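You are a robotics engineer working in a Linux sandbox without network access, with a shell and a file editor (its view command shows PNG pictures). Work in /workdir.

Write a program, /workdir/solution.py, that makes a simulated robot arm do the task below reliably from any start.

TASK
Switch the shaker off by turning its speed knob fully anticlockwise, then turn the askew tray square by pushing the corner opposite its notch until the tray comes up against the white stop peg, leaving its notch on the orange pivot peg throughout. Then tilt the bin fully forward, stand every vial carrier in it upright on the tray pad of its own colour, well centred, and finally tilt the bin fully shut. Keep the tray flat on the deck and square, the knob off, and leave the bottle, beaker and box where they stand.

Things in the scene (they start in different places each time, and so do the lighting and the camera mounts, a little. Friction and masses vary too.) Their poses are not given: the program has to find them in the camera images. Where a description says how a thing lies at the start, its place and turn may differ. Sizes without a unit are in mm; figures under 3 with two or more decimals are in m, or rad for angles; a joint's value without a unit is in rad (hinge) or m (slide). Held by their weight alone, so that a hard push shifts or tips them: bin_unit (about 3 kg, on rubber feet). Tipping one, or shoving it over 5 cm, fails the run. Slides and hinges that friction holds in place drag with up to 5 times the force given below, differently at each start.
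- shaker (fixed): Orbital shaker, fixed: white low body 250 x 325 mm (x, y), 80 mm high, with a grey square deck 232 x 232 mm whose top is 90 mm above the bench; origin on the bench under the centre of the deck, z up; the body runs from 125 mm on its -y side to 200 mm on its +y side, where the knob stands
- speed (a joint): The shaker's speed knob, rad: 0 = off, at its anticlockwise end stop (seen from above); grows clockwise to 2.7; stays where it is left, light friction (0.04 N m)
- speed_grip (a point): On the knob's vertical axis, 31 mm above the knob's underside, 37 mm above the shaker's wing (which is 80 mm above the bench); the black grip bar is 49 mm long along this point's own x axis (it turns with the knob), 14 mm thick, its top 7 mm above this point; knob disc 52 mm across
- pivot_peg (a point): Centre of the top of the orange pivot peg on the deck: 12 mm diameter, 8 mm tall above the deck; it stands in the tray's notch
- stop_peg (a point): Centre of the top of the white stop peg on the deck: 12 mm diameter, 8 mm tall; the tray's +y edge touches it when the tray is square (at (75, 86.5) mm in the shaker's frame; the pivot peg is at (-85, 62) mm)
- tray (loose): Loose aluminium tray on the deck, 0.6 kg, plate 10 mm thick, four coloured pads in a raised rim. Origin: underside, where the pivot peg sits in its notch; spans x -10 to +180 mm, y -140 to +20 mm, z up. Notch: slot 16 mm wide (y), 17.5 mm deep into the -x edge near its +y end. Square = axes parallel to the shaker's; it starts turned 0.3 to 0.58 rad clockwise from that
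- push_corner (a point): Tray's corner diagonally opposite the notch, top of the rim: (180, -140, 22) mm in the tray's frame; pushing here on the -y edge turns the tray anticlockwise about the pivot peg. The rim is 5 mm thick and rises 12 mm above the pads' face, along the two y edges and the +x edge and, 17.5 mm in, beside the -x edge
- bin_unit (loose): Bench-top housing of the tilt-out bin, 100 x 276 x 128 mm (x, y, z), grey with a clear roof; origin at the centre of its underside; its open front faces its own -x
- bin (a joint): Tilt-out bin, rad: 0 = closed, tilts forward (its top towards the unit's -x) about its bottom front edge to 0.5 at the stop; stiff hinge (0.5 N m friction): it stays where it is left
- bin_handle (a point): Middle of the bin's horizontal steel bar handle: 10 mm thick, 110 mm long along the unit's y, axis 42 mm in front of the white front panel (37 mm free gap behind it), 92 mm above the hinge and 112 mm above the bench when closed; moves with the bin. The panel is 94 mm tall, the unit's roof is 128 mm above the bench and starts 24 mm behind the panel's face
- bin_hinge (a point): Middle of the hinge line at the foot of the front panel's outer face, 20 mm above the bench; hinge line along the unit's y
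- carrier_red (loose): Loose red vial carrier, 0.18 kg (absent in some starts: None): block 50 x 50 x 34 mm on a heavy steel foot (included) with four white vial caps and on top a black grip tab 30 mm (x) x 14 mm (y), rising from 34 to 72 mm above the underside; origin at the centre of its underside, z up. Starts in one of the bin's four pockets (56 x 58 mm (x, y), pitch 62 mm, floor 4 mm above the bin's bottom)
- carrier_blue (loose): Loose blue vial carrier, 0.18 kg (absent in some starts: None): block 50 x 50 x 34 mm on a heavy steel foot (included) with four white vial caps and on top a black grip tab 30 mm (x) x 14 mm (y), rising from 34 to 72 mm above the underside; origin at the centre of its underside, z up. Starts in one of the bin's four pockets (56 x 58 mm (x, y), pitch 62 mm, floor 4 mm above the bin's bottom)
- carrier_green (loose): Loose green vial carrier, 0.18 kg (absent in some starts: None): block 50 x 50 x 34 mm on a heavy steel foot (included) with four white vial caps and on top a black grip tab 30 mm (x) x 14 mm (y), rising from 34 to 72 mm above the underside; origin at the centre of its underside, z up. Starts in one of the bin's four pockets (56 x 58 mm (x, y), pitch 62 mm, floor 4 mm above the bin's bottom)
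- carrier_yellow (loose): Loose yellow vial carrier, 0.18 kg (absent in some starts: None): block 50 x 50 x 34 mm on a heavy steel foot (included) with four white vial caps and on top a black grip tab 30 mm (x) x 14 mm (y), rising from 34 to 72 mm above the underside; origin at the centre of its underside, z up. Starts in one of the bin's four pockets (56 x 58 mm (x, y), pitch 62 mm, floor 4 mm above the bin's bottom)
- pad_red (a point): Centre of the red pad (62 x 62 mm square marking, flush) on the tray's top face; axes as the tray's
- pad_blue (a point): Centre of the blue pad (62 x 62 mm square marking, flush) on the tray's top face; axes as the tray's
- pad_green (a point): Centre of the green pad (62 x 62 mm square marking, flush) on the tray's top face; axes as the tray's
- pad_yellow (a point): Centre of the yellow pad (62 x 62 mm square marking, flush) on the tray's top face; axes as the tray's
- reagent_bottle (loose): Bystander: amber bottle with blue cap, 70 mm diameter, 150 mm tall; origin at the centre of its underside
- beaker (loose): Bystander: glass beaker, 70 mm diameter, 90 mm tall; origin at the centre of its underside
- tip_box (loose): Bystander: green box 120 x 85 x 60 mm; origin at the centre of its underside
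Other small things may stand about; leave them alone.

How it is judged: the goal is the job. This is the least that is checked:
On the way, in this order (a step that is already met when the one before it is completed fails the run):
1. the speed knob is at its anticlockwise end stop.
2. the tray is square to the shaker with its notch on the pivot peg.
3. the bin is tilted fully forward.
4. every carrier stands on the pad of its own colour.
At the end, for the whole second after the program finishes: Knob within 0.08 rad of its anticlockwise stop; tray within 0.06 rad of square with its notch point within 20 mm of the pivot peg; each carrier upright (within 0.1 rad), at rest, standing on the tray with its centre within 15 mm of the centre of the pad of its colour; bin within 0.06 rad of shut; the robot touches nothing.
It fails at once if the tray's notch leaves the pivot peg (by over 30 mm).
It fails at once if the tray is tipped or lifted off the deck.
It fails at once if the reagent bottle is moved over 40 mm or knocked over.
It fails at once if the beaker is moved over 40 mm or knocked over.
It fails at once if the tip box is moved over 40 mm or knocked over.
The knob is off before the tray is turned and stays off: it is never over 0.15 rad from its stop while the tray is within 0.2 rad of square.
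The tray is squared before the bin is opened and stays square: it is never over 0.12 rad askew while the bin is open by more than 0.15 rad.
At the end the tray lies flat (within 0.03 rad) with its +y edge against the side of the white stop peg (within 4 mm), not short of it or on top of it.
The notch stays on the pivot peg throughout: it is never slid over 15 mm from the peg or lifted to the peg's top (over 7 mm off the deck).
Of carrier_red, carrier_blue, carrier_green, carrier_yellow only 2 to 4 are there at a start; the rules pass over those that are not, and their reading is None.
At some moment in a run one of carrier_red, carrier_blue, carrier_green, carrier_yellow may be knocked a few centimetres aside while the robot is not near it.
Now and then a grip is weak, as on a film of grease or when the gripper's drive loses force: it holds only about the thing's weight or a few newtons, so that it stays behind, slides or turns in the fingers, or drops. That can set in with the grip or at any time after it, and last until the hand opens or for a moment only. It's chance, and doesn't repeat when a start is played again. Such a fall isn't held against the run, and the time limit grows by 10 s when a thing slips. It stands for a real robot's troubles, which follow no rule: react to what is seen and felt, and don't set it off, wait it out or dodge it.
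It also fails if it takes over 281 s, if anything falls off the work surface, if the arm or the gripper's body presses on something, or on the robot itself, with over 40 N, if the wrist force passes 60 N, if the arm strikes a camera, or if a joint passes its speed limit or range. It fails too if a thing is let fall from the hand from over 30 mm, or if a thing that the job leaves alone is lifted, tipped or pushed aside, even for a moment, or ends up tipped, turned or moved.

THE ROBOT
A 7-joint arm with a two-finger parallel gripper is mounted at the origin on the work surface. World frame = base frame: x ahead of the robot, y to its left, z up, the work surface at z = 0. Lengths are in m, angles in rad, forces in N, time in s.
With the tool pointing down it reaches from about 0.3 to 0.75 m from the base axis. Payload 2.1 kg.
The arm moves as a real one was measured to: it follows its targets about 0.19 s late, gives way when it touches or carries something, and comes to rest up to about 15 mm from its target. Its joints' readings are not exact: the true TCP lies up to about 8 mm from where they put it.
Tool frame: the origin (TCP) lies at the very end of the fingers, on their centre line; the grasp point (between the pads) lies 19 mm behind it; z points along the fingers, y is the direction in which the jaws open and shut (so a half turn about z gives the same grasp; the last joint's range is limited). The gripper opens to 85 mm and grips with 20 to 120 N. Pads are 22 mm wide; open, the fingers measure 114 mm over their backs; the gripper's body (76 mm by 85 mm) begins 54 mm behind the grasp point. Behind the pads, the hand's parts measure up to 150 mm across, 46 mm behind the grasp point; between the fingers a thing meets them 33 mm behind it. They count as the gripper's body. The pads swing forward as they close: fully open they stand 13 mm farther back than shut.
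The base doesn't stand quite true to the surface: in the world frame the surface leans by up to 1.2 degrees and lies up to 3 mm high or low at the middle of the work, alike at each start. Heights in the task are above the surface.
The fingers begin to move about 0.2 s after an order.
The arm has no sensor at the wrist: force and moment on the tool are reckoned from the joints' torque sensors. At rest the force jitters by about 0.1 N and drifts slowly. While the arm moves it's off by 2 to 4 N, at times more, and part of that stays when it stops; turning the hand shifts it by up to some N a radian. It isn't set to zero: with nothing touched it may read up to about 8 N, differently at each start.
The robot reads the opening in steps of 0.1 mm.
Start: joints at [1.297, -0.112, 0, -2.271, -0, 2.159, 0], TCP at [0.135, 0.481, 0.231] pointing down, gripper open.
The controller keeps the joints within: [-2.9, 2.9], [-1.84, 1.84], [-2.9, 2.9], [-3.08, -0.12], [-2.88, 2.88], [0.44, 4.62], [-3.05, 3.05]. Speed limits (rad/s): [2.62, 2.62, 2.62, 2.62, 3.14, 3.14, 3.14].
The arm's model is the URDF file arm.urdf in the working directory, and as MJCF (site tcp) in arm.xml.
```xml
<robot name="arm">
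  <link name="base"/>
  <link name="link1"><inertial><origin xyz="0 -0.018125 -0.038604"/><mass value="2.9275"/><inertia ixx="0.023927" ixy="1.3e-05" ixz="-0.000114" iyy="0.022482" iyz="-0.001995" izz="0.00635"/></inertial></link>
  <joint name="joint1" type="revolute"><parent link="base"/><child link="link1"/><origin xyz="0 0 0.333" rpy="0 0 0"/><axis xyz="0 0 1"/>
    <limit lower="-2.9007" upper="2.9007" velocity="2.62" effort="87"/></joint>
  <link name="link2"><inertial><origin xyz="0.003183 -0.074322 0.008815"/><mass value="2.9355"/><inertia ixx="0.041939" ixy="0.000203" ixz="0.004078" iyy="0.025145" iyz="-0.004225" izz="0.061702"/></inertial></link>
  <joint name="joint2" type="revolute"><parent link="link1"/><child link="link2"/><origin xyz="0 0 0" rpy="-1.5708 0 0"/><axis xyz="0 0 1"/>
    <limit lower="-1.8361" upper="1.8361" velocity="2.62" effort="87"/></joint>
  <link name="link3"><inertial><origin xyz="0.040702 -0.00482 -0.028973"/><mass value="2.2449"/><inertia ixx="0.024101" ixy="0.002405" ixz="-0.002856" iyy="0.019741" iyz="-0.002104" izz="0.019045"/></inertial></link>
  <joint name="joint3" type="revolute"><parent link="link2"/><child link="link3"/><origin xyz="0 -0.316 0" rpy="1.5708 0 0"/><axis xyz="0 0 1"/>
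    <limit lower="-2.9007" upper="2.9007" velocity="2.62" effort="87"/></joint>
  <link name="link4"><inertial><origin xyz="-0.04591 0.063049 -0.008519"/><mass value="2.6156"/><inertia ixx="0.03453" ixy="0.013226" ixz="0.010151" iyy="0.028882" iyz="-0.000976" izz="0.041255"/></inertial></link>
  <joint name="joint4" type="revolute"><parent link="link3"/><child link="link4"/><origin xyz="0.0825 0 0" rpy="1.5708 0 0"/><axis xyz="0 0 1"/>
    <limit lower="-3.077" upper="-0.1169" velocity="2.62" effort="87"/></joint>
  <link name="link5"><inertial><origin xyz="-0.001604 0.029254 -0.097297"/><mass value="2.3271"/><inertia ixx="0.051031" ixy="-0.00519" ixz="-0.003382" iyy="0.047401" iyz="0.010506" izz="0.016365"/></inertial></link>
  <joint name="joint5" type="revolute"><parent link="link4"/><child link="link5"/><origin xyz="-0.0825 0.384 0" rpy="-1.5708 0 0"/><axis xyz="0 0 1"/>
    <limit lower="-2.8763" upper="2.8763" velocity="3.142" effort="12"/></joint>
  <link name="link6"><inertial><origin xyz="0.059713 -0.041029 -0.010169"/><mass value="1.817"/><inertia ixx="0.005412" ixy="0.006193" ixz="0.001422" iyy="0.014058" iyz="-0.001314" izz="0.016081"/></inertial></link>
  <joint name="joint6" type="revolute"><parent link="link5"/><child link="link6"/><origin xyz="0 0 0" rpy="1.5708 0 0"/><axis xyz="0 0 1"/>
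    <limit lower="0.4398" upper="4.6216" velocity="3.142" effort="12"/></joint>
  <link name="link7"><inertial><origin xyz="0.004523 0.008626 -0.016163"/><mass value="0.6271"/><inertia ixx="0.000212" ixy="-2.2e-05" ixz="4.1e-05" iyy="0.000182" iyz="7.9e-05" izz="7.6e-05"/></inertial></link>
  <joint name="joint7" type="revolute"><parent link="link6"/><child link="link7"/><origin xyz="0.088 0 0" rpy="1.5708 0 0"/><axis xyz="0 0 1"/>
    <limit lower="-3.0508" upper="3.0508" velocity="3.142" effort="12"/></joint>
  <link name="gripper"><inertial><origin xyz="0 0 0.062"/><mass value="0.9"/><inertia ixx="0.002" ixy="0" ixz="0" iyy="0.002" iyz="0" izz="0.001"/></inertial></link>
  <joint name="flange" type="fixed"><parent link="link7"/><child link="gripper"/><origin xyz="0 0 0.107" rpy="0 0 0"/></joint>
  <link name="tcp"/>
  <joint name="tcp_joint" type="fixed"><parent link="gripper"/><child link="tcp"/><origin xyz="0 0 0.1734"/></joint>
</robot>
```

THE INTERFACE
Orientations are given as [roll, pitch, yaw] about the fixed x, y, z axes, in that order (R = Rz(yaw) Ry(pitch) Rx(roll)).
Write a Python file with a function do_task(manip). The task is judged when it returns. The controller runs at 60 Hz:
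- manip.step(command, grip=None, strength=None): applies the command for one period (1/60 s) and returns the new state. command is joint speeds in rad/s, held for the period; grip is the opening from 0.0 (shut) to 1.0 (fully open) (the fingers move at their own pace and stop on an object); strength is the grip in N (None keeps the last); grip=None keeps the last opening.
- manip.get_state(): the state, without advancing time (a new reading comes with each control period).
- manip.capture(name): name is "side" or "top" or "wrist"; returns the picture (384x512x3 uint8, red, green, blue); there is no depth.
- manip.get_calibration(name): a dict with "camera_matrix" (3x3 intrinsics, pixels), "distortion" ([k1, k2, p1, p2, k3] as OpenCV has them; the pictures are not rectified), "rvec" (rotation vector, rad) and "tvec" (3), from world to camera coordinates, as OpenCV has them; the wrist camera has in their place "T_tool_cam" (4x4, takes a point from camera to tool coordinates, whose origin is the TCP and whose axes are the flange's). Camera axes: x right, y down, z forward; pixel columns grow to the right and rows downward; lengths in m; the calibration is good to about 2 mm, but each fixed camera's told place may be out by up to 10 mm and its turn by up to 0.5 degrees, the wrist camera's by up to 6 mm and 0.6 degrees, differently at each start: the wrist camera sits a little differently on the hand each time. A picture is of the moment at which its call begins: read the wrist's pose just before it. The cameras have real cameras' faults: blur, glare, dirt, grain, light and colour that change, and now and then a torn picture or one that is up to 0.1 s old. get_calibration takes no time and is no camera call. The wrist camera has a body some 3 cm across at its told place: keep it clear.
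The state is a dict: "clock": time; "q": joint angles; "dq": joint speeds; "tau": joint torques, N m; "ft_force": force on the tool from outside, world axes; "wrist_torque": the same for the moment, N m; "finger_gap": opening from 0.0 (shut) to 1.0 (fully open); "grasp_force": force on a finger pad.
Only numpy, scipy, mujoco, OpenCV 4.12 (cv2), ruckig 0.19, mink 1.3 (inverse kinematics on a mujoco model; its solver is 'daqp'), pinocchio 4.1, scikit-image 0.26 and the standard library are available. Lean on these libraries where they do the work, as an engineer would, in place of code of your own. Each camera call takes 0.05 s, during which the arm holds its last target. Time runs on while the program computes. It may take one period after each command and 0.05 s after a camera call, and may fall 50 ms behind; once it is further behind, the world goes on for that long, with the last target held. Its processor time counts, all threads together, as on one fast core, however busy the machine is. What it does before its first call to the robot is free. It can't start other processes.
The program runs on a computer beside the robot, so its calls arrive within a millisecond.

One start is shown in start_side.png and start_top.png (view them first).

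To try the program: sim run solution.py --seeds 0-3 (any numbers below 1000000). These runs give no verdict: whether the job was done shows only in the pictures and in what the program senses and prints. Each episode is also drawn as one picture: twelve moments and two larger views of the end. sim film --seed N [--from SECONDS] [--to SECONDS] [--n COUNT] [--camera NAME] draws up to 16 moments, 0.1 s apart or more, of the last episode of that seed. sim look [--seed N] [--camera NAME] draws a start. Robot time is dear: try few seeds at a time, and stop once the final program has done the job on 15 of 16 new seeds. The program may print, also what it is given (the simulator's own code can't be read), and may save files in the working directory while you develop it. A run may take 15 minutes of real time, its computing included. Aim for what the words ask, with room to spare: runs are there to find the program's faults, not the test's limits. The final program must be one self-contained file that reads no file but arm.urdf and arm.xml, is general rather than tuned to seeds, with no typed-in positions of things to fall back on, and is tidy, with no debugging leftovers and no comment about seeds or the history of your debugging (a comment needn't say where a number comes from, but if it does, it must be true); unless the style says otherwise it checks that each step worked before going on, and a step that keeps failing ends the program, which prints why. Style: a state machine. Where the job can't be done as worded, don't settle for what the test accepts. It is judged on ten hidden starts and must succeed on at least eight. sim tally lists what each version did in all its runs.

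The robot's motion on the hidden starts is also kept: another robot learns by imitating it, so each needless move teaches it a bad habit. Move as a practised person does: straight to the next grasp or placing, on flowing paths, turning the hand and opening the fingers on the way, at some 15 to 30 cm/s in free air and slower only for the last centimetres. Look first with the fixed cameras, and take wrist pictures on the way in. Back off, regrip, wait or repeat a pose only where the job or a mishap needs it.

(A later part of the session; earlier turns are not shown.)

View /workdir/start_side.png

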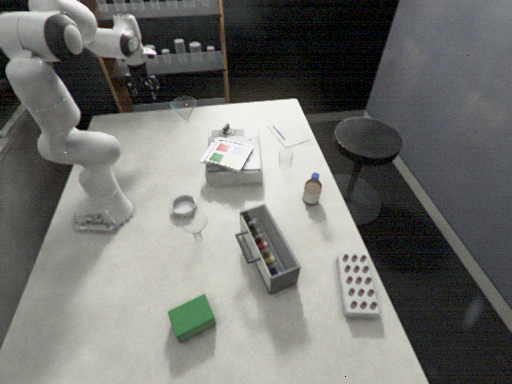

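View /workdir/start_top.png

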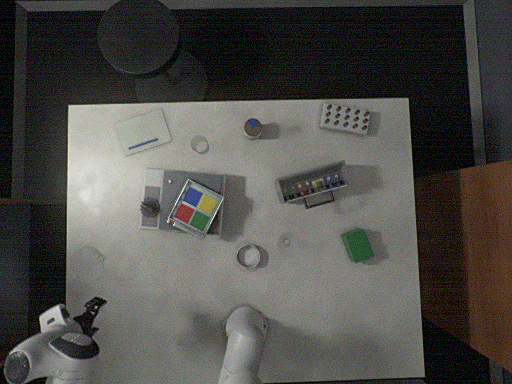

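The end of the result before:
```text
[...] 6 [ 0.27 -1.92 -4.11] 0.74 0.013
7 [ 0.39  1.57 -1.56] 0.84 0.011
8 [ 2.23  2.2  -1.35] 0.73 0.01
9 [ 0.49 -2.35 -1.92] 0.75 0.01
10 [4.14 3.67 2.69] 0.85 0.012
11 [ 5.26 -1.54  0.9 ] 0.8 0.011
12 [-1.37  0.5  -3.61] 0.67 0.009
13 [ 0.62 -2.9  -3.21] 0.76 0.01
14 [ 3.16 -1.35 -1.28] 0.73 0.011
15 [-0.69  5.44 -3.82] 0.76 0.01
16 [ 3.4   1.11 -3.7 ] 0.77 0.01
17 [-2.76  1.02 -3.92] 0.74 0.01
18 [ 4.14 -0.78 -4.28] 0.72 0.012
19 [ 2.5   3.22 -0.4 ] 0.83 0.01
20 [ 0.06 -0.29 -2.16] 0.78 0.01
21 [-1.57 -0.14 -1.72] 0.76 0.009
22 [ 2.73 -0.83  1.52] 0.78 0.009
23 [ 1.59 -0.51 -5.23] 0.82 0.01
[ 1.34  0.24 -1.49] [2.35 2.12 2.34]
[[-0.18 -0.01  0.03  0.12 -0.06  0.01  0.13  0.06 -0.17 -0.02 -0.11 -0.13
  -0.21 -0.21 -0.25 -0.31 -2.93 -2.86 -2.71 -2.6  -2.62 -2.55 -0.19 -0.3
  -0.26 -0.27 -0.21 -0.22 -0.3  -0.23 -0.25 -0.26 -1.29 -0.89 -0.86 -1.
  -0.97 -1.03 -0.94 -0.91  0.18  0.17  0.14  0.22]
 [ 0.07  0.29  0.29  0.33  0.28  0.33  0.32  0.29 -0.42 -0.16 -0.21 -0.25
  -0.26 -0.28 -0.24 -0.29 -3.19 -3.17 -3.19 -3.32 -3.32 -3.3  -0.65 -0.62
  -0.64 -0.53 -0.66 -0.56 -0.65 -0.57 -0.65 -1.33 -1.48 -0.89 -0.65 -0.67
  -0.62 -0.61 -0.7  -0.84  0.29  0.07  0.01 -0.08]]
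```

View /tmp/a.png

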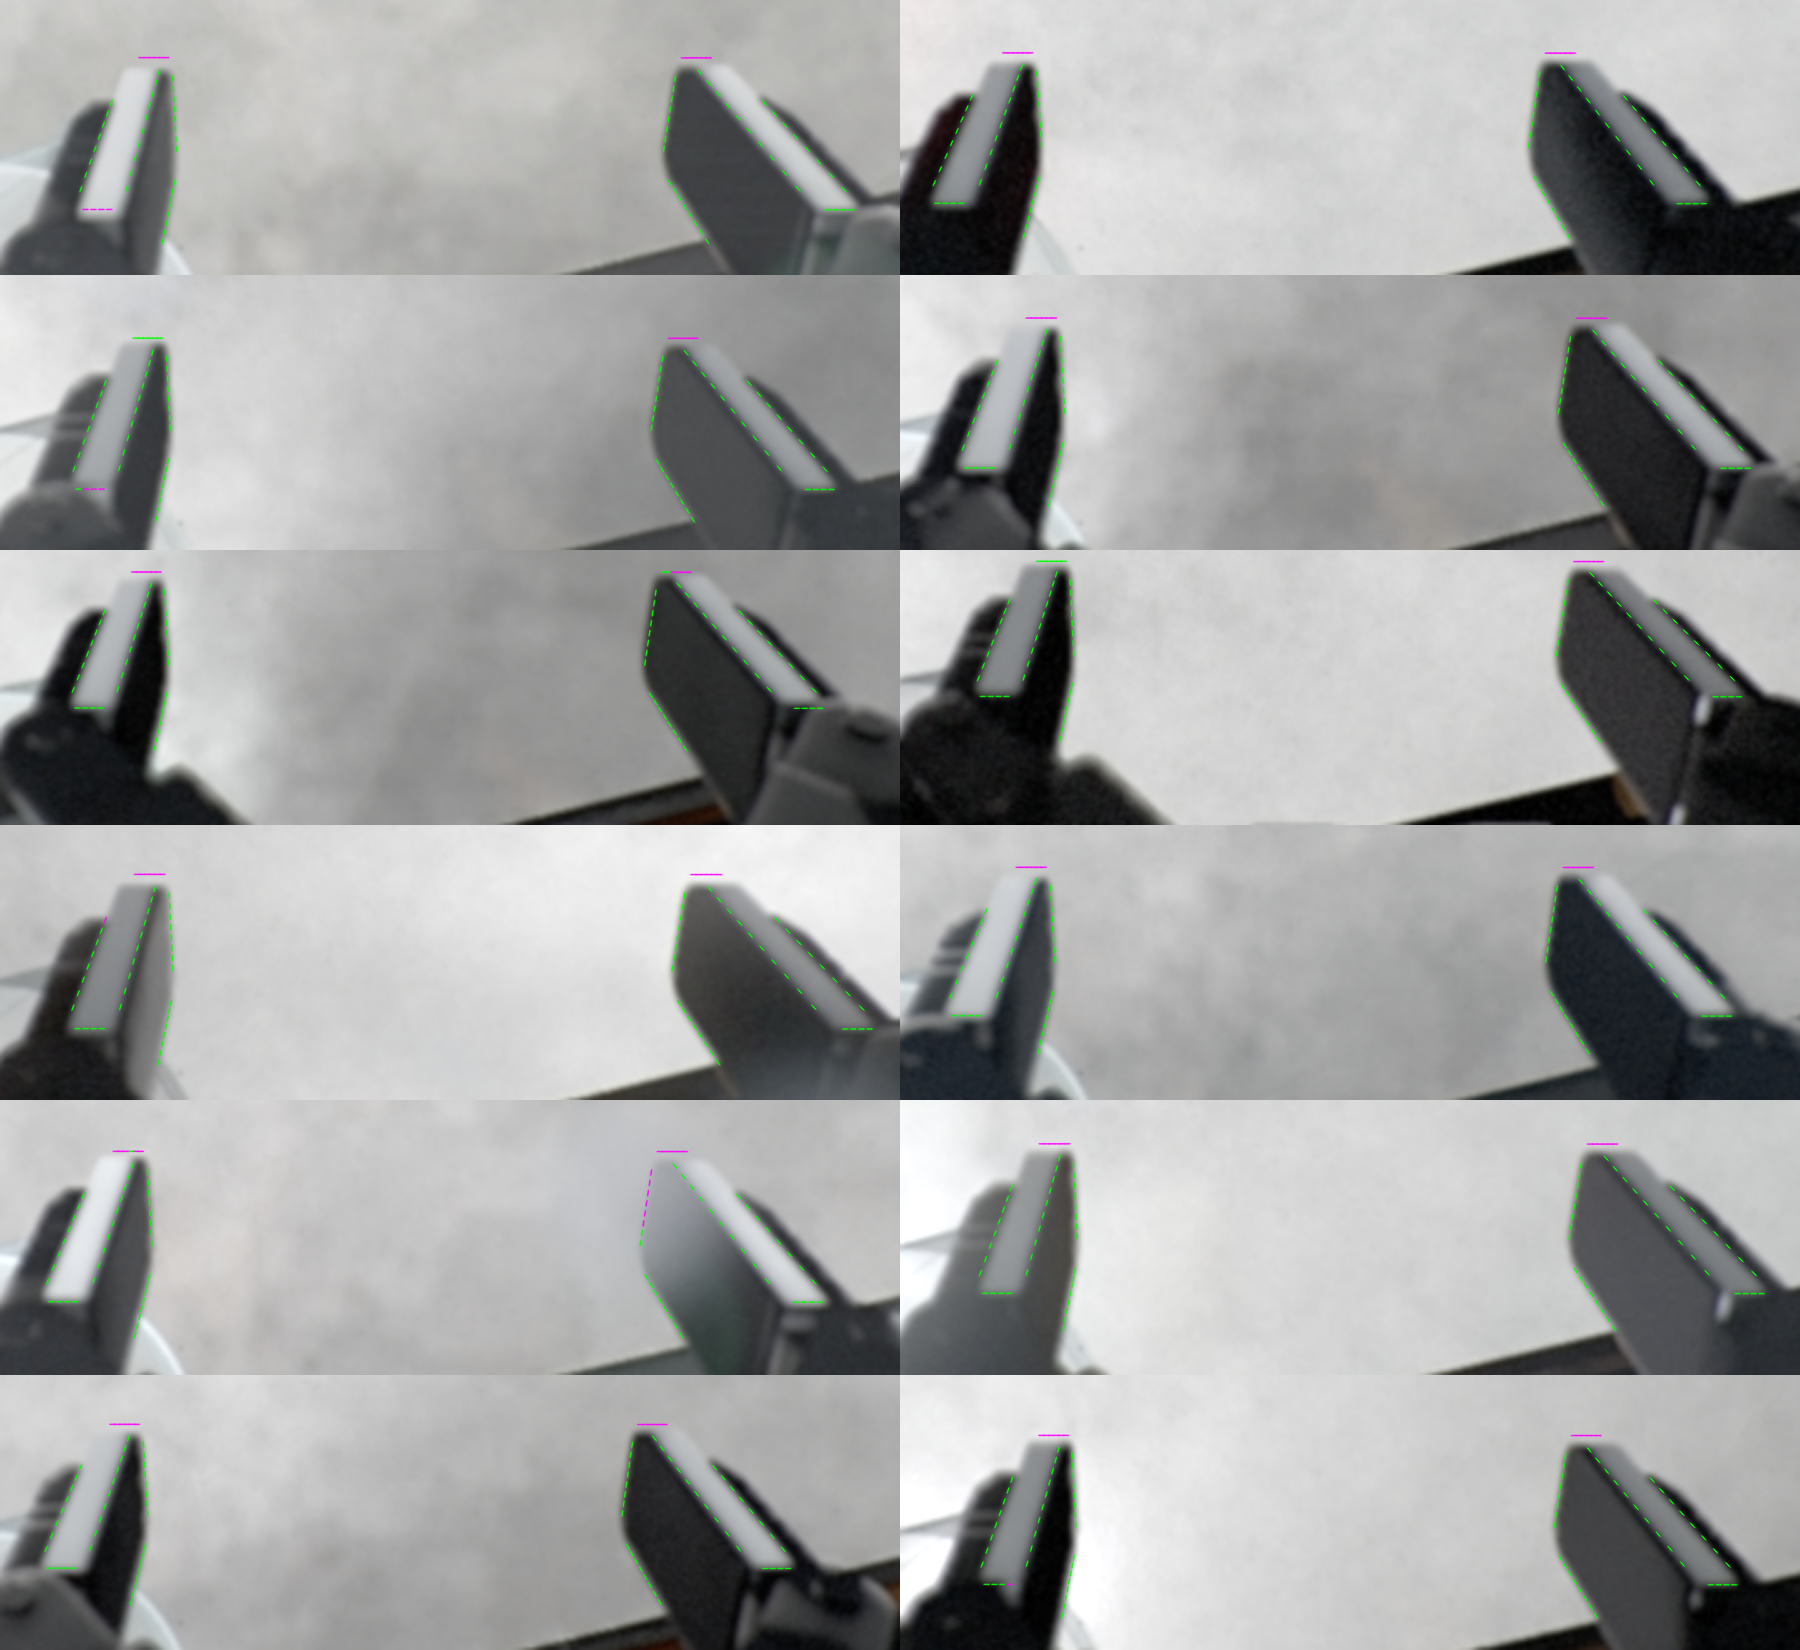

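```bash
cd /workdir; python - <<'E'
s=open('dev/fing.py').read()
a=s.index('PARTS=');b=s.index('FING=mirr')
s=s[:a]+'''PARTS=[line((8,42.5,-14),(-8,42.5,-14),DARK,8), line((11.5,42.5,-33),(11.5,42.5,-17),DARK,8), line((-10.3,43,-17.3),(-10.3,48,-17.3),DARK,6),
 line((-10.3,44.1,-49),(-10.3,44.1,-19),LIGHT,10),line((-10.3,49.7,-27),(-10.3,49.7,-49),LIGHT,8),line((-10.3,49,-51.7),(-10.3,45,-51.7),LIGHT,4)]
'''+s[b:]
open('dev/fing.py','w').write(s)
E
python dev/fing.py 2>/dev/null | tail -13
cat > dev/meas.py <<'E'
from fing import *
def load(f):
    d=pickle.load(open(f,'rb')); cal=d['cal']['wrist']; lens=Lens(cal); Tc=np.array(cal['T_tool_cam'])
    p,q=fit(Picture(d['pics'][0]['img'],lens,Tc),lambda p:moved(frame(p),FING),[0,0,0],[.006]*3,search=22); Tc=frame(-p)@Tc
    return d,[Picture(x['img'],lens,x['T']@Tc) for x in d['pics']]
def plan(pic,T,x0,x1,y0,y1,k=4):
    X,Y=np.meshgrid(np.arange(x0,x1,1/k),np.arange(y1,y0,-1/k))
    c=(np.clip(pic.sample(pic.project(apply(T,np.stack([X,Y,0*X],-1)/1000)))/1.25,0,1)**.7*255).astype(np.uint8)[...,::-1].copy()
    for x in range(-(-x0//10)*10,x1,10):
        for y in range(-(-y0//10)*10,y1,10): cv2.circle(c,(int((x-x0)*k),int((y1-y)*k)),2 if x%50==0 and y%50==0 else 1,(0,0,255) if x%50==0 or y%50==0 else (255,255,0),-1)
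    for x in range(-(-x0//50)*50,x1,50): cv2.putText(c,str(x),(int((x-x0)*k),12),0,.45,(0,0,255))
    for y in range(-(-y0//50)*50,y1,50): cv2.putText(c,str(y),(0,int((y1-y)*k)),0,.45,(0,0,255))
    return c
if __name__=='__main__':
    d,P=load('data/p1_491.pkl'); np.set_printoptions(precision=4)
    def pads(a,b): return np.vstack([rectangle(x-31,x+31,y-31,y+31,0,TINT[c]) for c,x,y in(('red',-a/2,b/2),('blue',a/2,b/2),('green',-a/2,-b/2),('yellow',a/2,-b/2))])
    for i in (1,4,5,6):
        mod=lambda p:moved(frame(p[:3],*p[3:6]),pads(*p[6:])); p,q=fit(P[i],mod,[.491,.202,.1,-.66,0,0,72,67],[.01,.01,.01,.05,.02,.02,2,2],search=30); print(i,p,q)
        if i==4: T=frame(p[:3],*p[3:6])
    cv2.imwrite('/tmp/a.png',np.hstack([plan(P[4],T@frame((0,0,-.002)),-120,110,-100,170,4),plan(P[4],T@frame((0,0,.012)),-120,110,-100,170,4)]))
E
python dev/meas.py
```

View /tmp/a.png

```text
20 [-0.64 -0.33 -1.05] 0.9 0.014
21 [-2.31 -0.1  -0.54] 0.99 0.016
22 [ 1.92 -0.83  2.86] 0.93 0.012
23 [ 0.92 -0.48 -4.05] 0.94 0.012
[ 0.57  0.23 -0.29] [2.35 2.12 2.41]
[[-0.19 -0.08 -0.02  0.02 -0.1  -0.06 -0.07 -0.18 -0.02  0.13  0.04 -0.05
  -0.08 -0.12 -0.17 -0.25  0.14  0.32  0.3   0.81  0.81  0.91  0.03  0.03
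  -0.01 -0.   -0.03 -0.05  0.02 -0.01  0.04 -0.04 -0.39 -0.17 -0.1  -0.18
  -0.19 -0.21 -0.14 -0.18  0.53  0.48  0.4   0.55]
 [-0.03  0.1   0.09  0.12  0.11  0.1   0.17 -0.12 -0.05  0.16  0.16  0.14
   0.12  0.1   0.09 -0.04  0.32 -0.06 -0.35  0.01  0.17  0.17 -0.23 -0.24
  -0.26 -0.3  -0.27 -0.29 -0.34 -0.28 -0.28 -0.55 -1.17 -0.41 -0.18 -0.23
  -0.2  -0.22 -0.34 -0.23  0.48  0.18  0.31  0.16]]
1 [ 0.5074  0.1968  0.1066 -0.6407 -0.0042  0.0075 72.6291 66.1069] 0.9986826310243744
4 [ 0.5023  0.1964  0.1045 -0.6367 -0.0099  0.0015 72.3105 66.1277] 0.9567929789610853
5 [ 0.5012  0.1986  0.1046 -0.6344 -0.0103  0.0027 72.2719 66.4171] 0.7868415172841848
6 [ 0.4997  0.197   0.1016 -0.6364 -0.0119  0.0013 72.5909 66.7196] 0.8965023623413334
```

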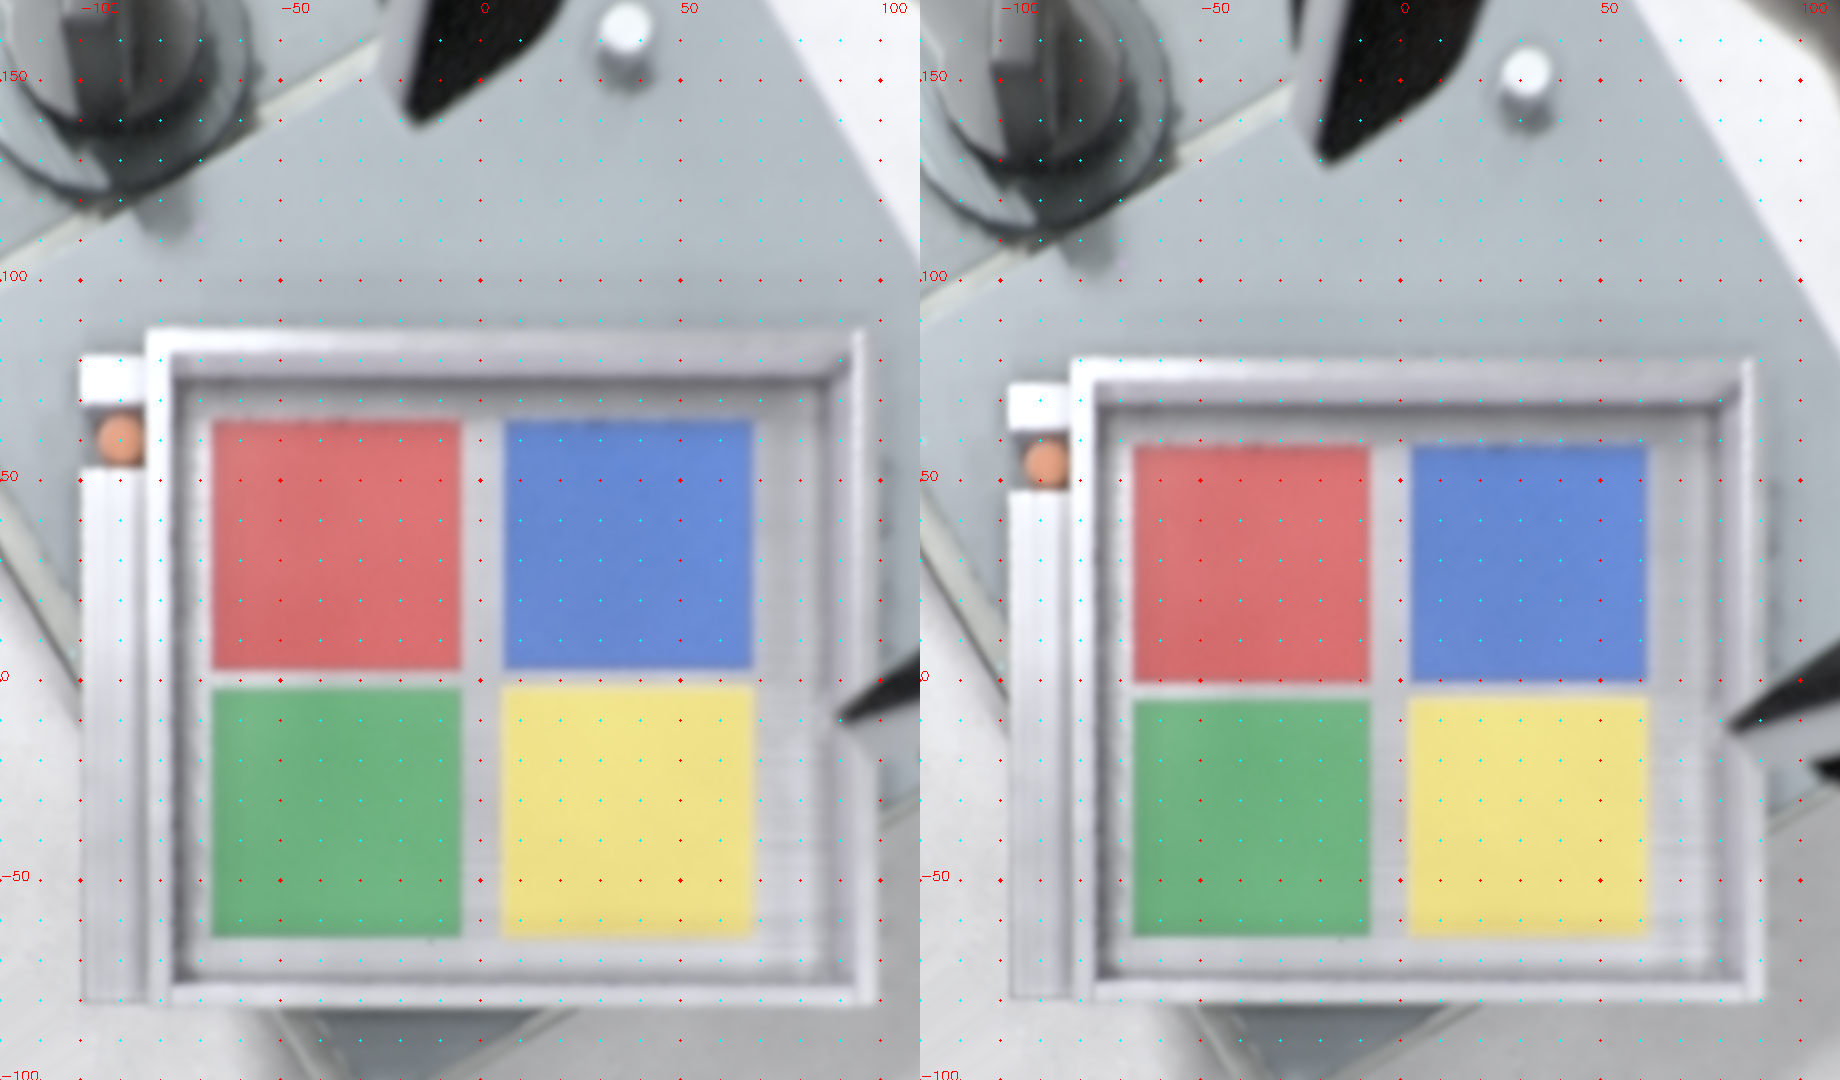

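```bash
cd /workdir; cat > dev/m2.py <<'E'
from meas import *
d,P=load('data/p1_491.pkl'); np.set_printoptions(precision=4)
PADS=np.vstack([rectangle(x-31,x+31,y-31,y+31,10,TINT[c]) for c,x,y in(('red',54,-27),('blue',126,-27),('green',54,-93),('yellow',126,-93))])
SH=np.vstack([circle(-85,62,98,6,np.array([1,0,-1.])),circle(75,86.5,98,6,LIGHT,16)])
mod=lambda p:moved(frame(p[:3],p[3]),np.vstack([SH,moved(frame((-.085,.062,.09),p[4]),PADS)]))
o=[]
p=[.505,.22,.005,-.109,-.528]
piv=np.array([.5023,.1964,0])+frame(yaw=-.637)[:3,:3]@[-.09,.06,0]; p[:2]=(piv-frame(yaw=-.109)[:3,:3]@[-.085,.062,0])[:2]
for i in (1,2,3):
    if i<3: p,q=fit(P[i],mod,p,[.01,.01,.01,.03,.03],search=20); print(p,q)
    T=frame(p[:3],p[3])
    o+=[plan(P[i],T@frame((0,0,z)),-125,25,100,210,4) for z in (.081,.096,.124)]
grid(o,3)
def binmod(p):
    H=np.vstack([rod((-42,-52,92),(-42,52,92),5,DARK,14),rod((-38,55,92),(-4,55,92),5,DARK,5),rod((-38,-55,92),(-4,-55,92),5,DARK,5)])
    H[28:38,1]=p[4];H[38:,1]=-p[4];H[:,9]=p[5]
    return moved(frame(p[:3],p[3]),H)
o=[]
for i in (7,8,9,10):
    p,q=fit(P[i],binmod,[.536+.042,-.109-.009,.02,-.22,.055,.005],[.01,.01,.01,.05,.0001,.001],search=30); print(p,q)
    T=frame(p[:3],p[3])
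    if i in(7,9): o+=[plan(P[i],T@frame((0,0,0),0,-np.pi/2)@frame(yaw=-np.pi/2),-150,150,-30,120,3),plan(P[i],T@frame((0,0,.092),-np.pi/2),-150,150,-60,90,3)]
    if i==10: o+=[plan(P[i],T@frame((0,0,z),-np.pi/2),-150,150,-60,90,3) for z in (.044,.076)]
grid(o,2,'/tmp/b.png')
E
python dev/m2.py
```

View /tmp/a.png

View /tmp/b.png

```text
[ 0.5484  0.2287  0.0089 -0.1124 -0.5319] 0.9988305370469689
[ 0.5465  0.2293  0.0075 -0.1171 -0.5241] 0.7316829076132992
[ 0.5888 -0.1277  0.0215 -0.2156  0.055   0.0049] 0.9791666666666666
[ 0.5883 -0.1246  0.0224 -0.2094  0.055   0.0049] 0.8196344929945081
[ 0.5903 -0.1216  0.0217 -0.2047  0.055   0.0049] 0.9409007799840267
[ 0.5879 -0.1232  0.0199 -0.215   0.055   0.005 ] 0.8000990548545001
```

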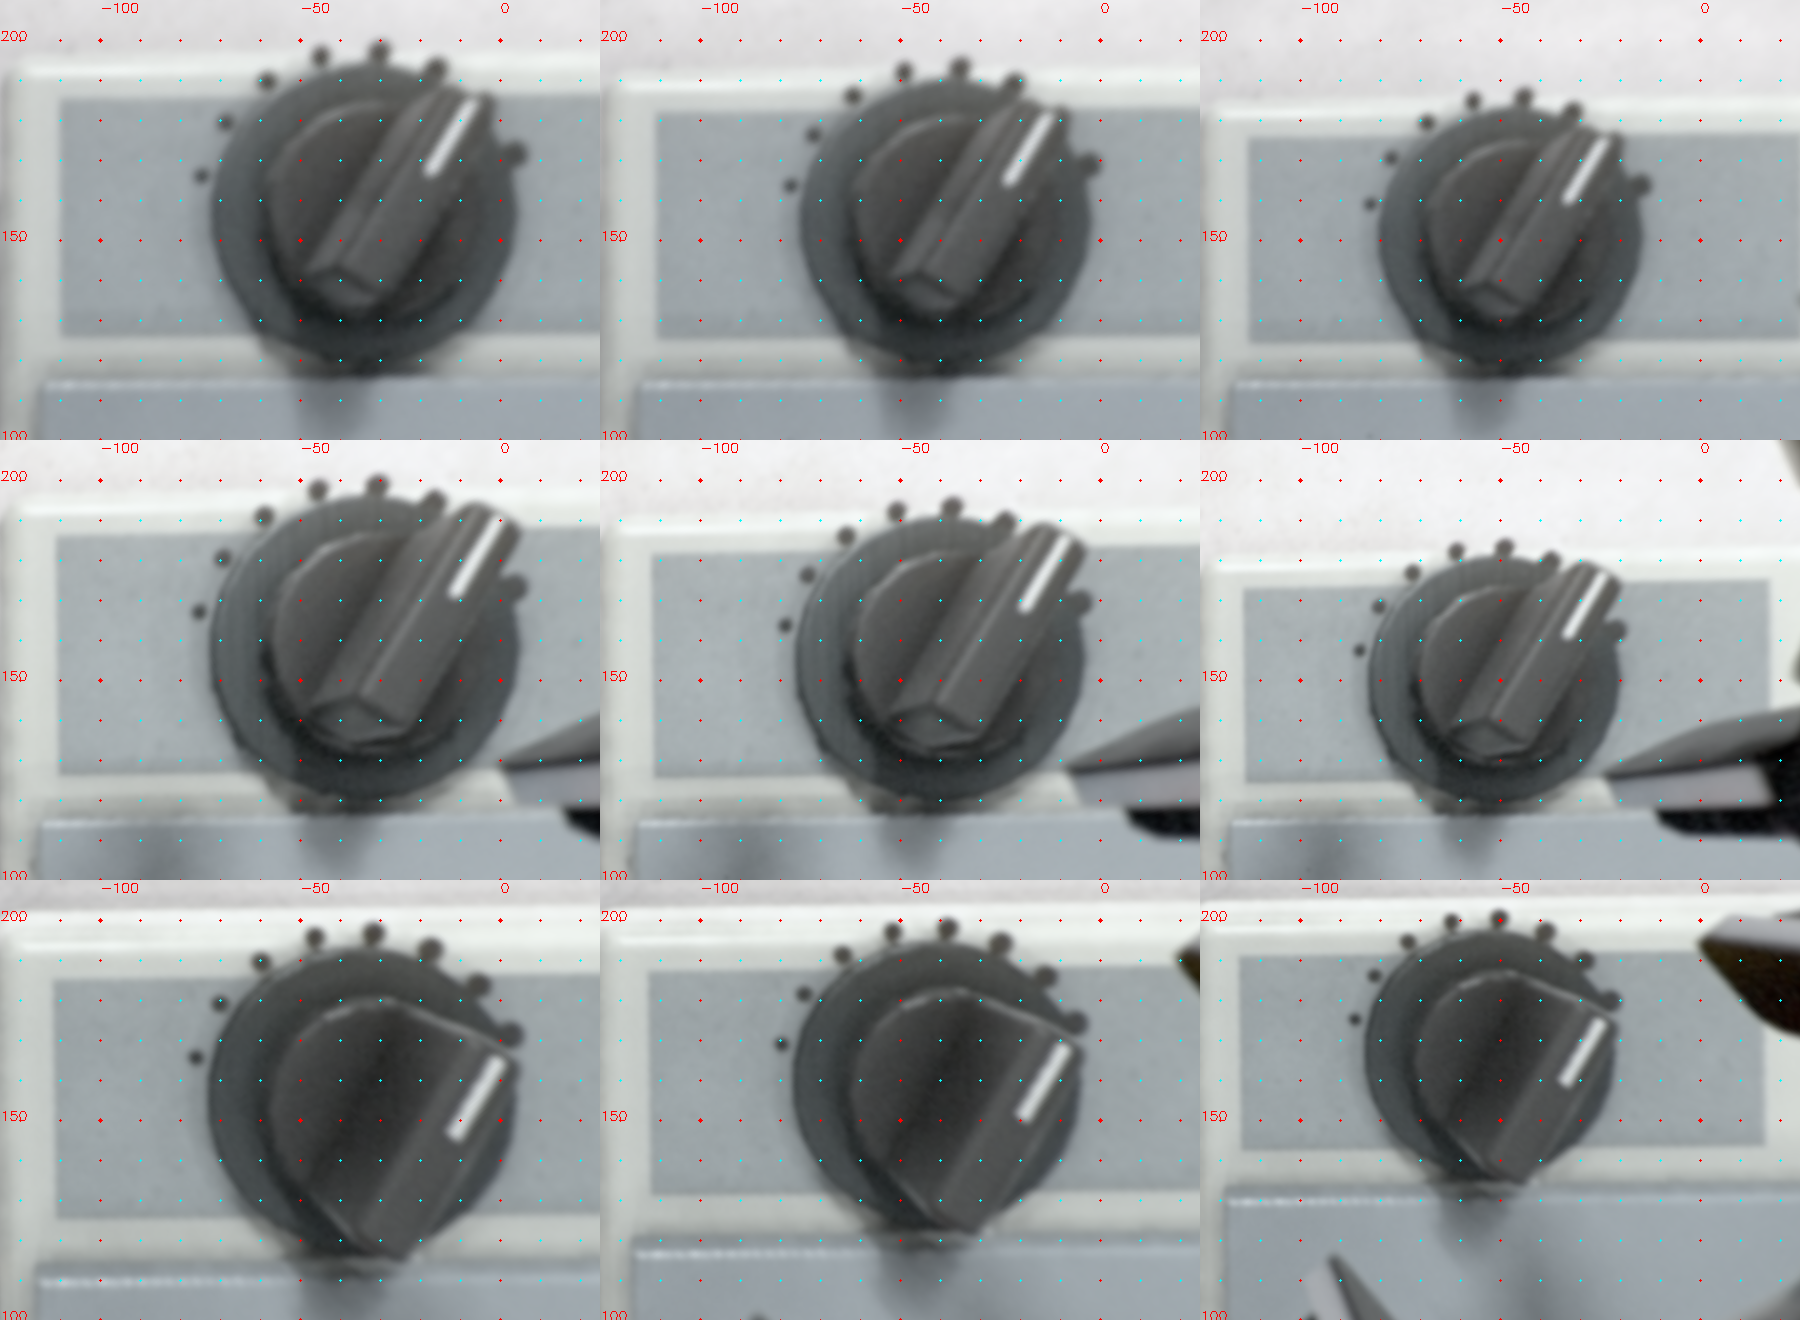

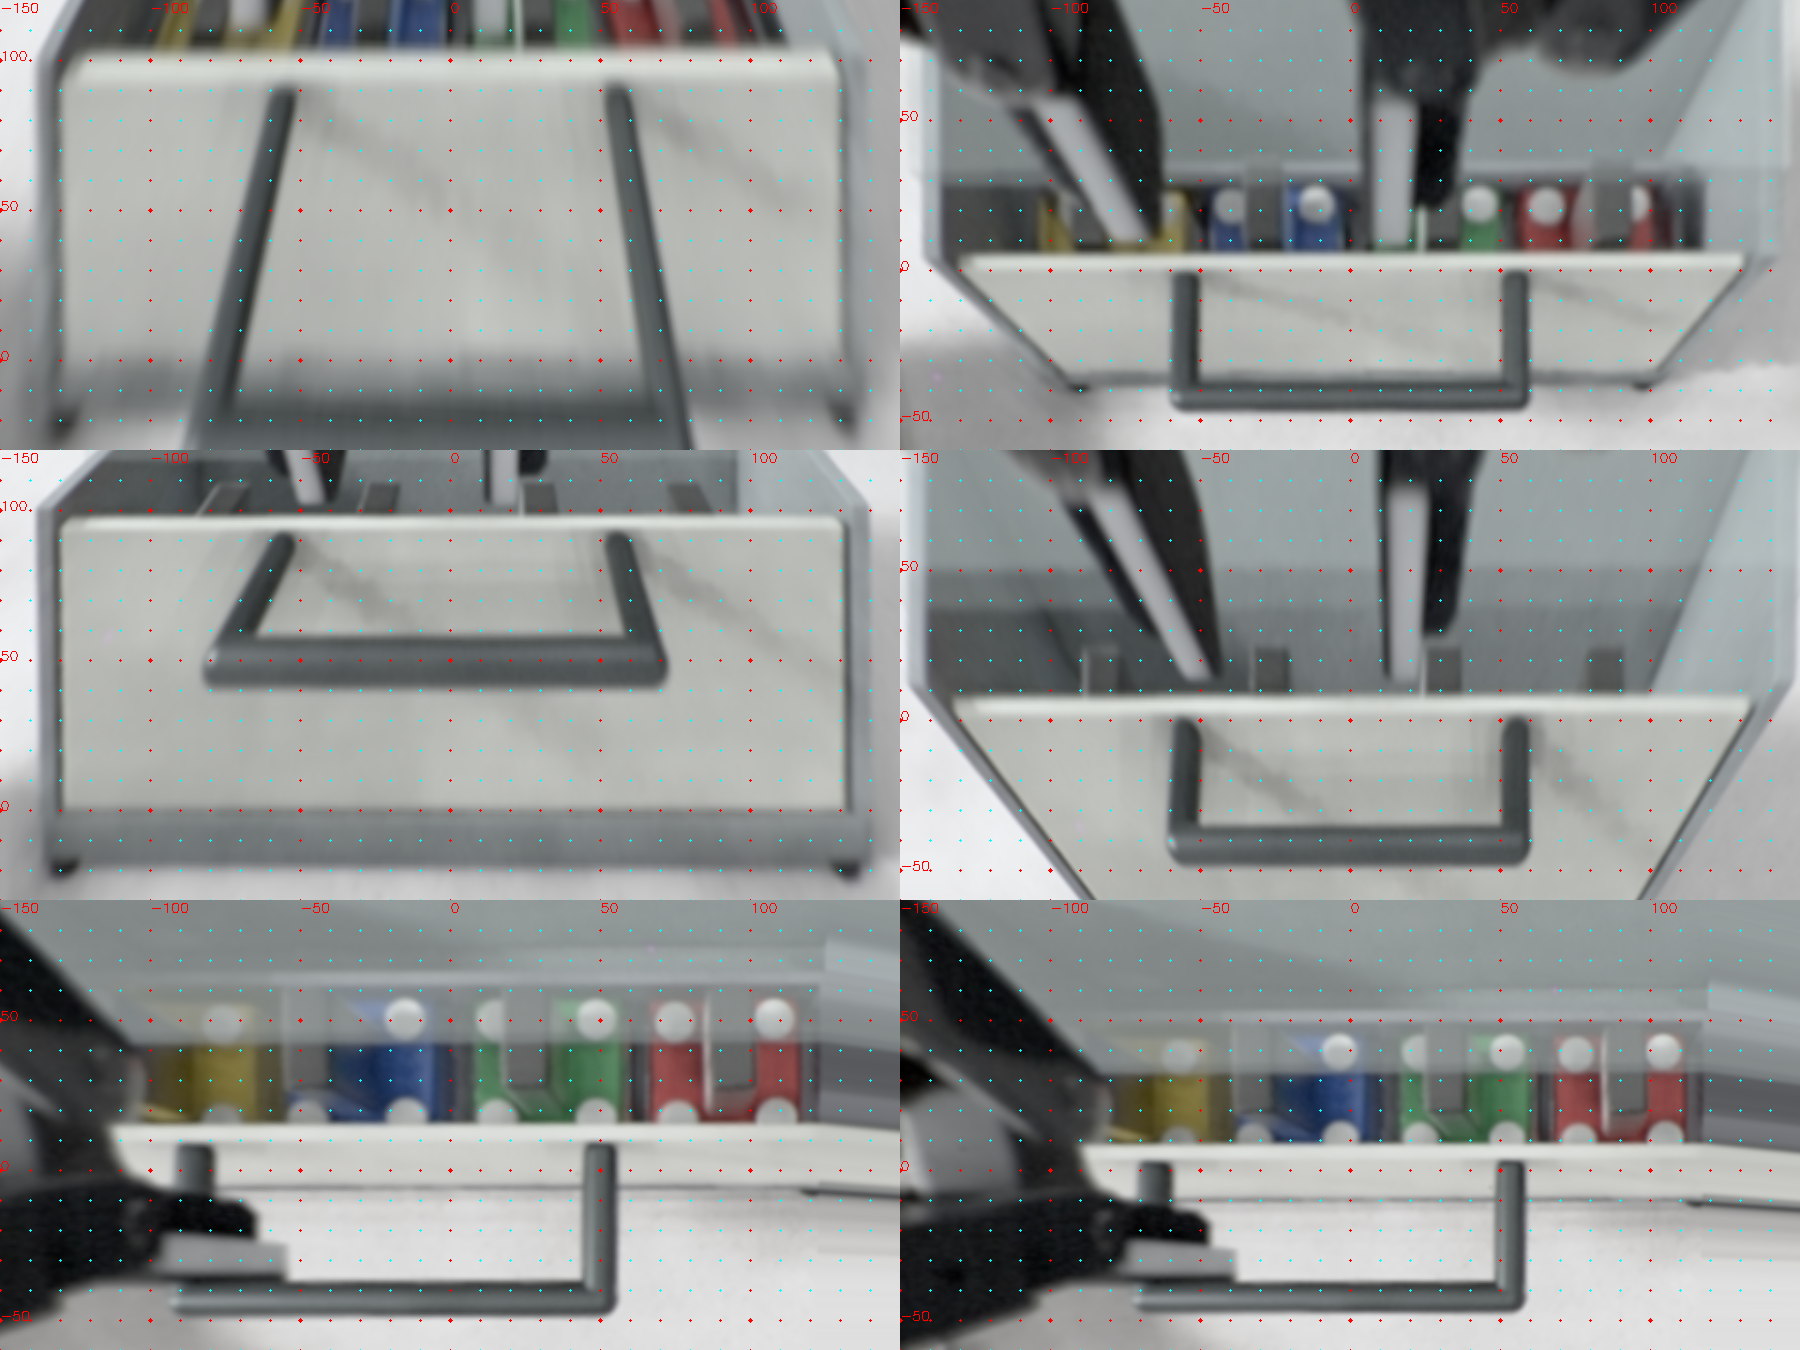

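```bash
cd /workdir; cat > dev/plant.py <<'E'
import pickle,numpy as np,mujoco
from collections import deque
Kq=np.diag([40,30,50,25,35,25,10.]);Kd=np.diag([4,6,5,5,3,2,1.])
class Plant:
    def __init__(s,q,p):
        s.m=mujoco.MjModel.from_xml_path('arm.xml'); s.m.opt.gravity[:]=0; s.m.opt.timestep=1/600; s.m.dof_frictionloss[:]=np.abs(p[5:12]); s.m.opt.noslip_iterations=2
        s.d=mujoco.MjData(s.m); s.d.qpos[:]=q; mujoco.mj_forward(s.m,s.d); s.p=p; s.qt=np.array(q); s.h=deque([s.qt.copy()]*12,12); s.J=np.zeros((6,7))
        s.Kx=np.array([p[0]]*3+[p[1]]*3);s.Kxd=np.array([p[2]]*3+[p[3]]*3); s.bias=np.array(p[12:19])
    def step(s,v,grip=None,strength=None):
        s.qt=s.qt+np.array(v)/60; s.h.appendleft(s.qt); i=int(s.p[4]); f=s.p[4]-i; qd=s.h[i]*(1-f)+s.h[i+1]*f
        J=s.J; mujoco.mj_jacSite(s.m,s.d,J[:3],J[3:],0); K=Kq+J.T*s.Kx@J; B=Kd+J.T*s.Kxd@J
        for _ in range(10):
            s.d.qfrc_applied[:]=K@(qd-s.d.qpos)-B@s.d.qvel-s.bias; mujoco.mj_step(s.m,s.d)
        return s.get_state()
    def get_state(s): return dict(clock=s.d.time,q=s.d.qpos.copy(),dq=s.d.qvel.copy(),ft_force=np.zeros(3),wrist_torque=np.zeros(3),finger_gap=1.,grasp_force=0.)
    def capture(s,n):
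        for _ in range(3): s.step(np.zeros(7))
if __name__=='__main__':
    from scipy.optimize import least_squares
    np.set_printoptions(precision=3,suppress=True,linewidth=200)
    L=pickle.load(open('data/p1_491.pkl','rb'))['log']; g=lambda k:np.array([l[k] for l in L]); t=g('clock')
    T=np.arange(t[0],t[-1],1/60); q=np.stack([np.interp(T,t,c) for c in g('q').T],1); qt=g('qt')[np.searchsorted(t,T+1e-4)-1]
    off=np.array([1.297,-.112,0,-2.271,0,2.159,0])-qt[0]; print('initial target offset',off)
    def res(p):
        P=Plant(q[0],p); return (np.array([P.step((a-P.qt)*60)['q'] for a in qt])-q).ravel()*1e3
    r=least_squares(res,[400,15,37,2,3.6,.55,.9,.7,.7,1,1,.33,-.3,-.9,.01,.5,.01,.01,-.08],x_scale=[100,5,10,1,1]+[.2]*14,diff_step=2e-2,max_nfev=12); print(list(r.x.round(3)),r.fun.reshape(-1,7).std(0))
E
time python dev/plant.py
```

```text
initial target offset [-0.     0.    -0.     0.005  0.    -0.005  0.   ]
[np.float64(323.277), np.float64(16.704), np.float64(35.184), np.float64(2.473), np.float64(4.455), np.float64(0.613), np.float64(0.968), np.float64(0.375), np.float64(0.506), np.float64(1.193), np.float64(0.857), np.float64(0.355), np.float64(-0.243), np.float64(-0.887), np.float64(0.16), np.float64(0.451), np.float64(0.327), np.float64(-0.076), np.float64(-0.11)] [1.509 1.388 0.752 2.129 0.912 1.877 1.233]

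real	0m29.201s
user	0m35.224s
sys	0m0.104s
```

```bash
cd /workdir; cat > dev/arm.py <<'E'
import numpy as np, mujoco, mink, ruckig
from collections import deque
from scipy.spatial.transform import Rotation
DT = 1 / 60
FLIP = np.diag([1.0, -1.0, -1.0])

def pose_matrix(pose):
    T = np.eye(4)
    T[:3, :3] = (Rotation.from_rotvec([pose[4], pose[5], 0]) * Rotation.from_rotvec([0, 0, pose[3]])).as_matrix() @ FLIP
    T[:3, 3] = pose[:3]
    return T

class Stroke:
    def __init__(self, path, length, speed, start):
        limits = ruckig.InputParameter(1)
        limits.current_position, limits.target_position = [0.0], [length]
        limits.max_velocity, limits.max_acceleration, limits.max_jerk = [speed], [0.8], [4.0]
        self.profile = ruckig.Trajectory(1)
        ruckig.Ruckig(1).calculate(limits, self.profile)
        self.path, self.length, self.start = path, length, start
        self.end = start + self.profile.duration
        self.origin = path(0.0)
    def offset(self, t):
        done = self.profile.at_time(np.clip(t - self.start, 0, self.profile.duration))[0][0]
        return self.path(done / self.length) - self.origin

class Arm:
    JOINT_STIFFNESS = np.diag([40.0, 30, 50, 25, 35, 25, 10])
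    JOINT_DAMPING = np.diag([4.0, 6, 5, 5, 3, 2, 1])
    TOOL_STIFFNESS = np.array([350.0] * 3 + [16] * 3)
    TOOL_DAMPING = np.array([35.0] * 3 + [2.2] * 3)
    FRICTION = np.array([0.55, 0.9, 0.5, 0.55, 0.9, 0.8, 0.33])
    DELAY = 0.08
    KI, KP, LAM, V0, FF, MM = 2.5, 0.3, 4., .02, .85, 1.
    def __init__(self, manip):
        self.manip = manip
        self.model = mujoco.MjModel.from_xml_path("arm.xml")
        self.data = mujoco.MjData(self.model)
        self.ik = mink.Configuration(self.model)
        self.tasks = [mink.FrameTask("tcp", "site", 1.0, 1.0), mink.PostureTask(self.model, [0, 0, .02, 0, 0, 0, 0])]
        self.tasks[1].set_target(np.zeros(7))
        self.J = np.zeros((6, 7))
        self.read(manip.get_state())
        self.target = self.state["q"].copy()
        self.ik.update(self.target)
        self.base = np.r_[self.tool[:3, 3], np.arctan2(self.tool[1, 0], self.tool[0, 0]), 0, 0]
        self.strokes = []
        self.history = deque([(self.now - DT, self.target.copy())], 12)
        self.rate, self.accel, self.trim = np.zeros(7), np.zeros(7), np.zeros(7)
    def read(self, state):
        self.state, self.now = state, state["clock"]
        self.data.qpos[:] = state["q"]
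        mujoco.mj_forward(self.model, self.data)
        mujoco.mj_jacSite(self.model, self.data, self.J[:3], self.J[3:], 0)
        self.tool = np.eye(4)
        self.tool[:3, :3], self.tool[:3, 3] = self.data.site_xmat[0].reshape(3, 3), self.data.site_xpos[0]
    def planned(self, t): return self.base + sum(s.offset(t) for s in self.strokes)
    def go(self, goal, speed=.25):
        d = np.array(goal) - self.planned(np.inf)
        self.strokes.append(Stroke(lambda s: s * d, max(np.linalg.norm(d[:3]), .14 * abs(d[3]), .3*np.linalg.norm(d[4:]), 1e-4), speed, self.now))
    def step(self):
        self.read(self.manip.get_state())
        self.tasks[0].set_target(mink.SE3.from_matrix(pose_matrix(self.planned(self.now))))
        for _ in range(2):
            self.ik.integrate_inplace(mink.solve_ik(self.ik, self.tasks, DT, "daqp", damping=1e-4), DT)
        q = self.ik.q
        then, before = self.history[-1]; dt = self.now - then
        rate = (q - before) / dt
        self.accel += .5 * ((rate - self.rate) / dt - self.accel); self.rate = rate
        self.history.append((self.now, q))
        times, past = zip(*self.history)
        due = np.array([np.interp(self.now - self.DELAY, times, column) for column in np.transpose(past)])
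        error = due - self.state["q"]; self.due=due
        K = self.JOINT_STIFFNESS + self.J.T * self.TOOL_STIFFNESS @ self.J
        B = self.JOINT_DAMPING + self.J.T * self.TOOL_DAMPING @ self.J
        self.trim += self.KI * dt * K @ error
        inertia = np.zeros(7); mujoco.mj_mulM(self.model, self.data, inertia, self.accel)
        torque = self.MM*inertia + B @ rate + self.FF*self.FRICTION * np.tanh((rate + self.LAM * error) / self.V0) + self.trim
        command = (q + self.KP * error + np.linalg.solve(K, torque) - self.target) / DT
        command = np.clip(command, rate - .6, rate + .6).clip(-2.5, 2.5)
        self.target += command * DT; self.cmd=command
        self.read(self.manip.step(command))
E
cat > dev/tune.py <<'E'
from arm import *; from plant import Plant; import time
np.set_printoptions(precision=2,suppress=True,linewidth=200)
p0=np.array([323,16.7,35,2.47,4.45,.61,.97,.375,.5,1.19,.86,.355,-.24,-.89,.16,.45,.33,-.08,-.11])
p1=p0.copy(); p1[5:12]*=.65; p1[0]=400; p2=p0.copy(); p2[5:12]*=1.4; p2[0]=280
def run(p,**kw):
    P=Plant(np.array([1.297,-.11,0,-2.27,0,2.159,0]),p); a=Arm(P); a.__dict__.update(kw); E=[];out=[];C=[];d2=mujoco.MjData(a.model)
    def err():
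        d2.qpos[:]=a.due; mujoco.mj_kinematics(a.model,d2); return (d2.site_xpos[0]-a.tool[:3,3])*1e3
    def go(g,v,left,pics=0):
        a.go(g,v); n=0
        while a.now<max(s.end for s in a.strokes)-left:
            a.step(); E.append(np.linalg.norm(err())); C.append(a.cmd); n+=1
            if pics and n%4==0 and n<=4*pics: P.capture('w')
    for g in ([.5,.35,.2,1.3,0,0],[.5,.1,.18,1,0,0],[.55,-.2,.2,0,0,-.5],[.45,.2,.2,0,0,0]):
        g=np.array(g); go(g,.28,.25); go(g-[0,0,.03,0,0,0],.06,.2,3); go(g-[.003,-.002,.08,0,0,0],.1,-.1); out.append(E[-1])
        for _ in range(30): a.step(); C.append(a.cmd)
        out.append(np.linalg.norm(err())); go(g,.2,.3)
    return np.r_[np.mean(E),max(E),np.mean(out[::2]),max(out[::2]),max(out[1::2]),np.diff(C,axis=0).std()*10]
for kw in [{},dict(KP=0),dict(KP=.6),dict(KI=1.5),dict(KI=4),dict(LAM=0),dict(LAM=8),dict(V0=.01),dict(V0=.04),dict(FF=0),dict(MM=0),dict(DELAY=.07),dict(DELAY=.095)]:
    print(kw,*[run(p,**kw) for p in (p0,p1,p2)])
E
time python dev/tune.py
```

```text
{} [2.74 6.96 1.46 1.61 1.45 0.8 ] [ 3.84 10.4   0.92  1.08  0.99  0.81] [3.6  7.22 2.07 2.36 2.21 0.8 ]
{'KP': 0} [2.93 6.91 1.59 1.77 1.55 0.79] [ 4.05 11.69  0.98  1.11  1.23  0.8 ] [4.24 7.76 2.76 3.53 3.41 0.81]
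{'KP': 0.6} [2.71 6.92 1.42 1.69 1.39 0.8 ] [3.79 9.38 1.3  1.48 0.93 0.82] [3.19 6.61 2.09 2.4  2.1  0.81]
{'KI': 1.5} [2.47 6.25 1.49 1.78 1.58 0.8 ] [ 3.99 10.11  0.71  0.84  1.29  0.81] [3.42 7.92 1.99 2.49 1.95 0.81]
{'KI': 4} [2.99 7.84 1.29 1.77 1.07 0.8 ] [ 3.85 10.67  0.99  1.44  0.72  0.82] [ 3.89 10.73  1.9   3.18  2.    0.8 ]
{'LAM': 0} [2.8  6.97 1.81 2.39 1.62 0.79] [ 4.04 10.24  1.23  1.62  0.91  0.8 ] [3.61 7.66 2.13 2.52 2.4  0.79]
{'LAM': 8} [2.73 6.86 1.26 1.35 1.16 0.82] [ 3.85 10.28  1.17  1.38  0.62  0.86] [3.56 7.24 2.05 2.28 2.12 0.83]
{'V0': 0.01} [2.73 6.99 1.31 1.39 1.22 0.87] [ 3.85 10.4   0.82  0.94  0.43  0.89] [3.59 7.35 2.06 2.3  2.15 0.89]
{'V0': 0.04} [2.79 7.06 1.52 1.69 1.45 0.76] [ 3.9  10.3   1.28  1.41  0.89  0.77] [3.62 7.31 2.04 2.35 2.19 0.76]
{'FF': 0} [3.65 8.85 1.45 2.21 1.46 0.73] [ 3.31 10.87  0.79  1.36  1.2   0.74] [ 5.22 13.07  2.56  3.16  2.62  0.74]
{'MM': 0} [ 6.06 18.42  7.29  7.93  1.7   0.69] [ 6.11 16.97  5.24  5.63  1.16  0.78] [ 6.6  20.18  8.    8.74  2.65  0.69]
{'DELAY': 0.07} [2.86 6.08 2.18 2.27 1.71 0.81] [3.46 9.12 0.51 0.74 0.76 0.81] [4.06 9.23 2.89 3.23 2.93 0.8 ]
{'DELAY': 0.095} [2.94 8.71 0.83 1.21 0.56 0.8 ] [ 4.69 12.62  1.86  2.    1.28  0.81] [3.09 7.21 1.37 2.07 1.37 0.8 ]

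real	0m28.275s
user	0m28.682s
sys	0m0.105s
```

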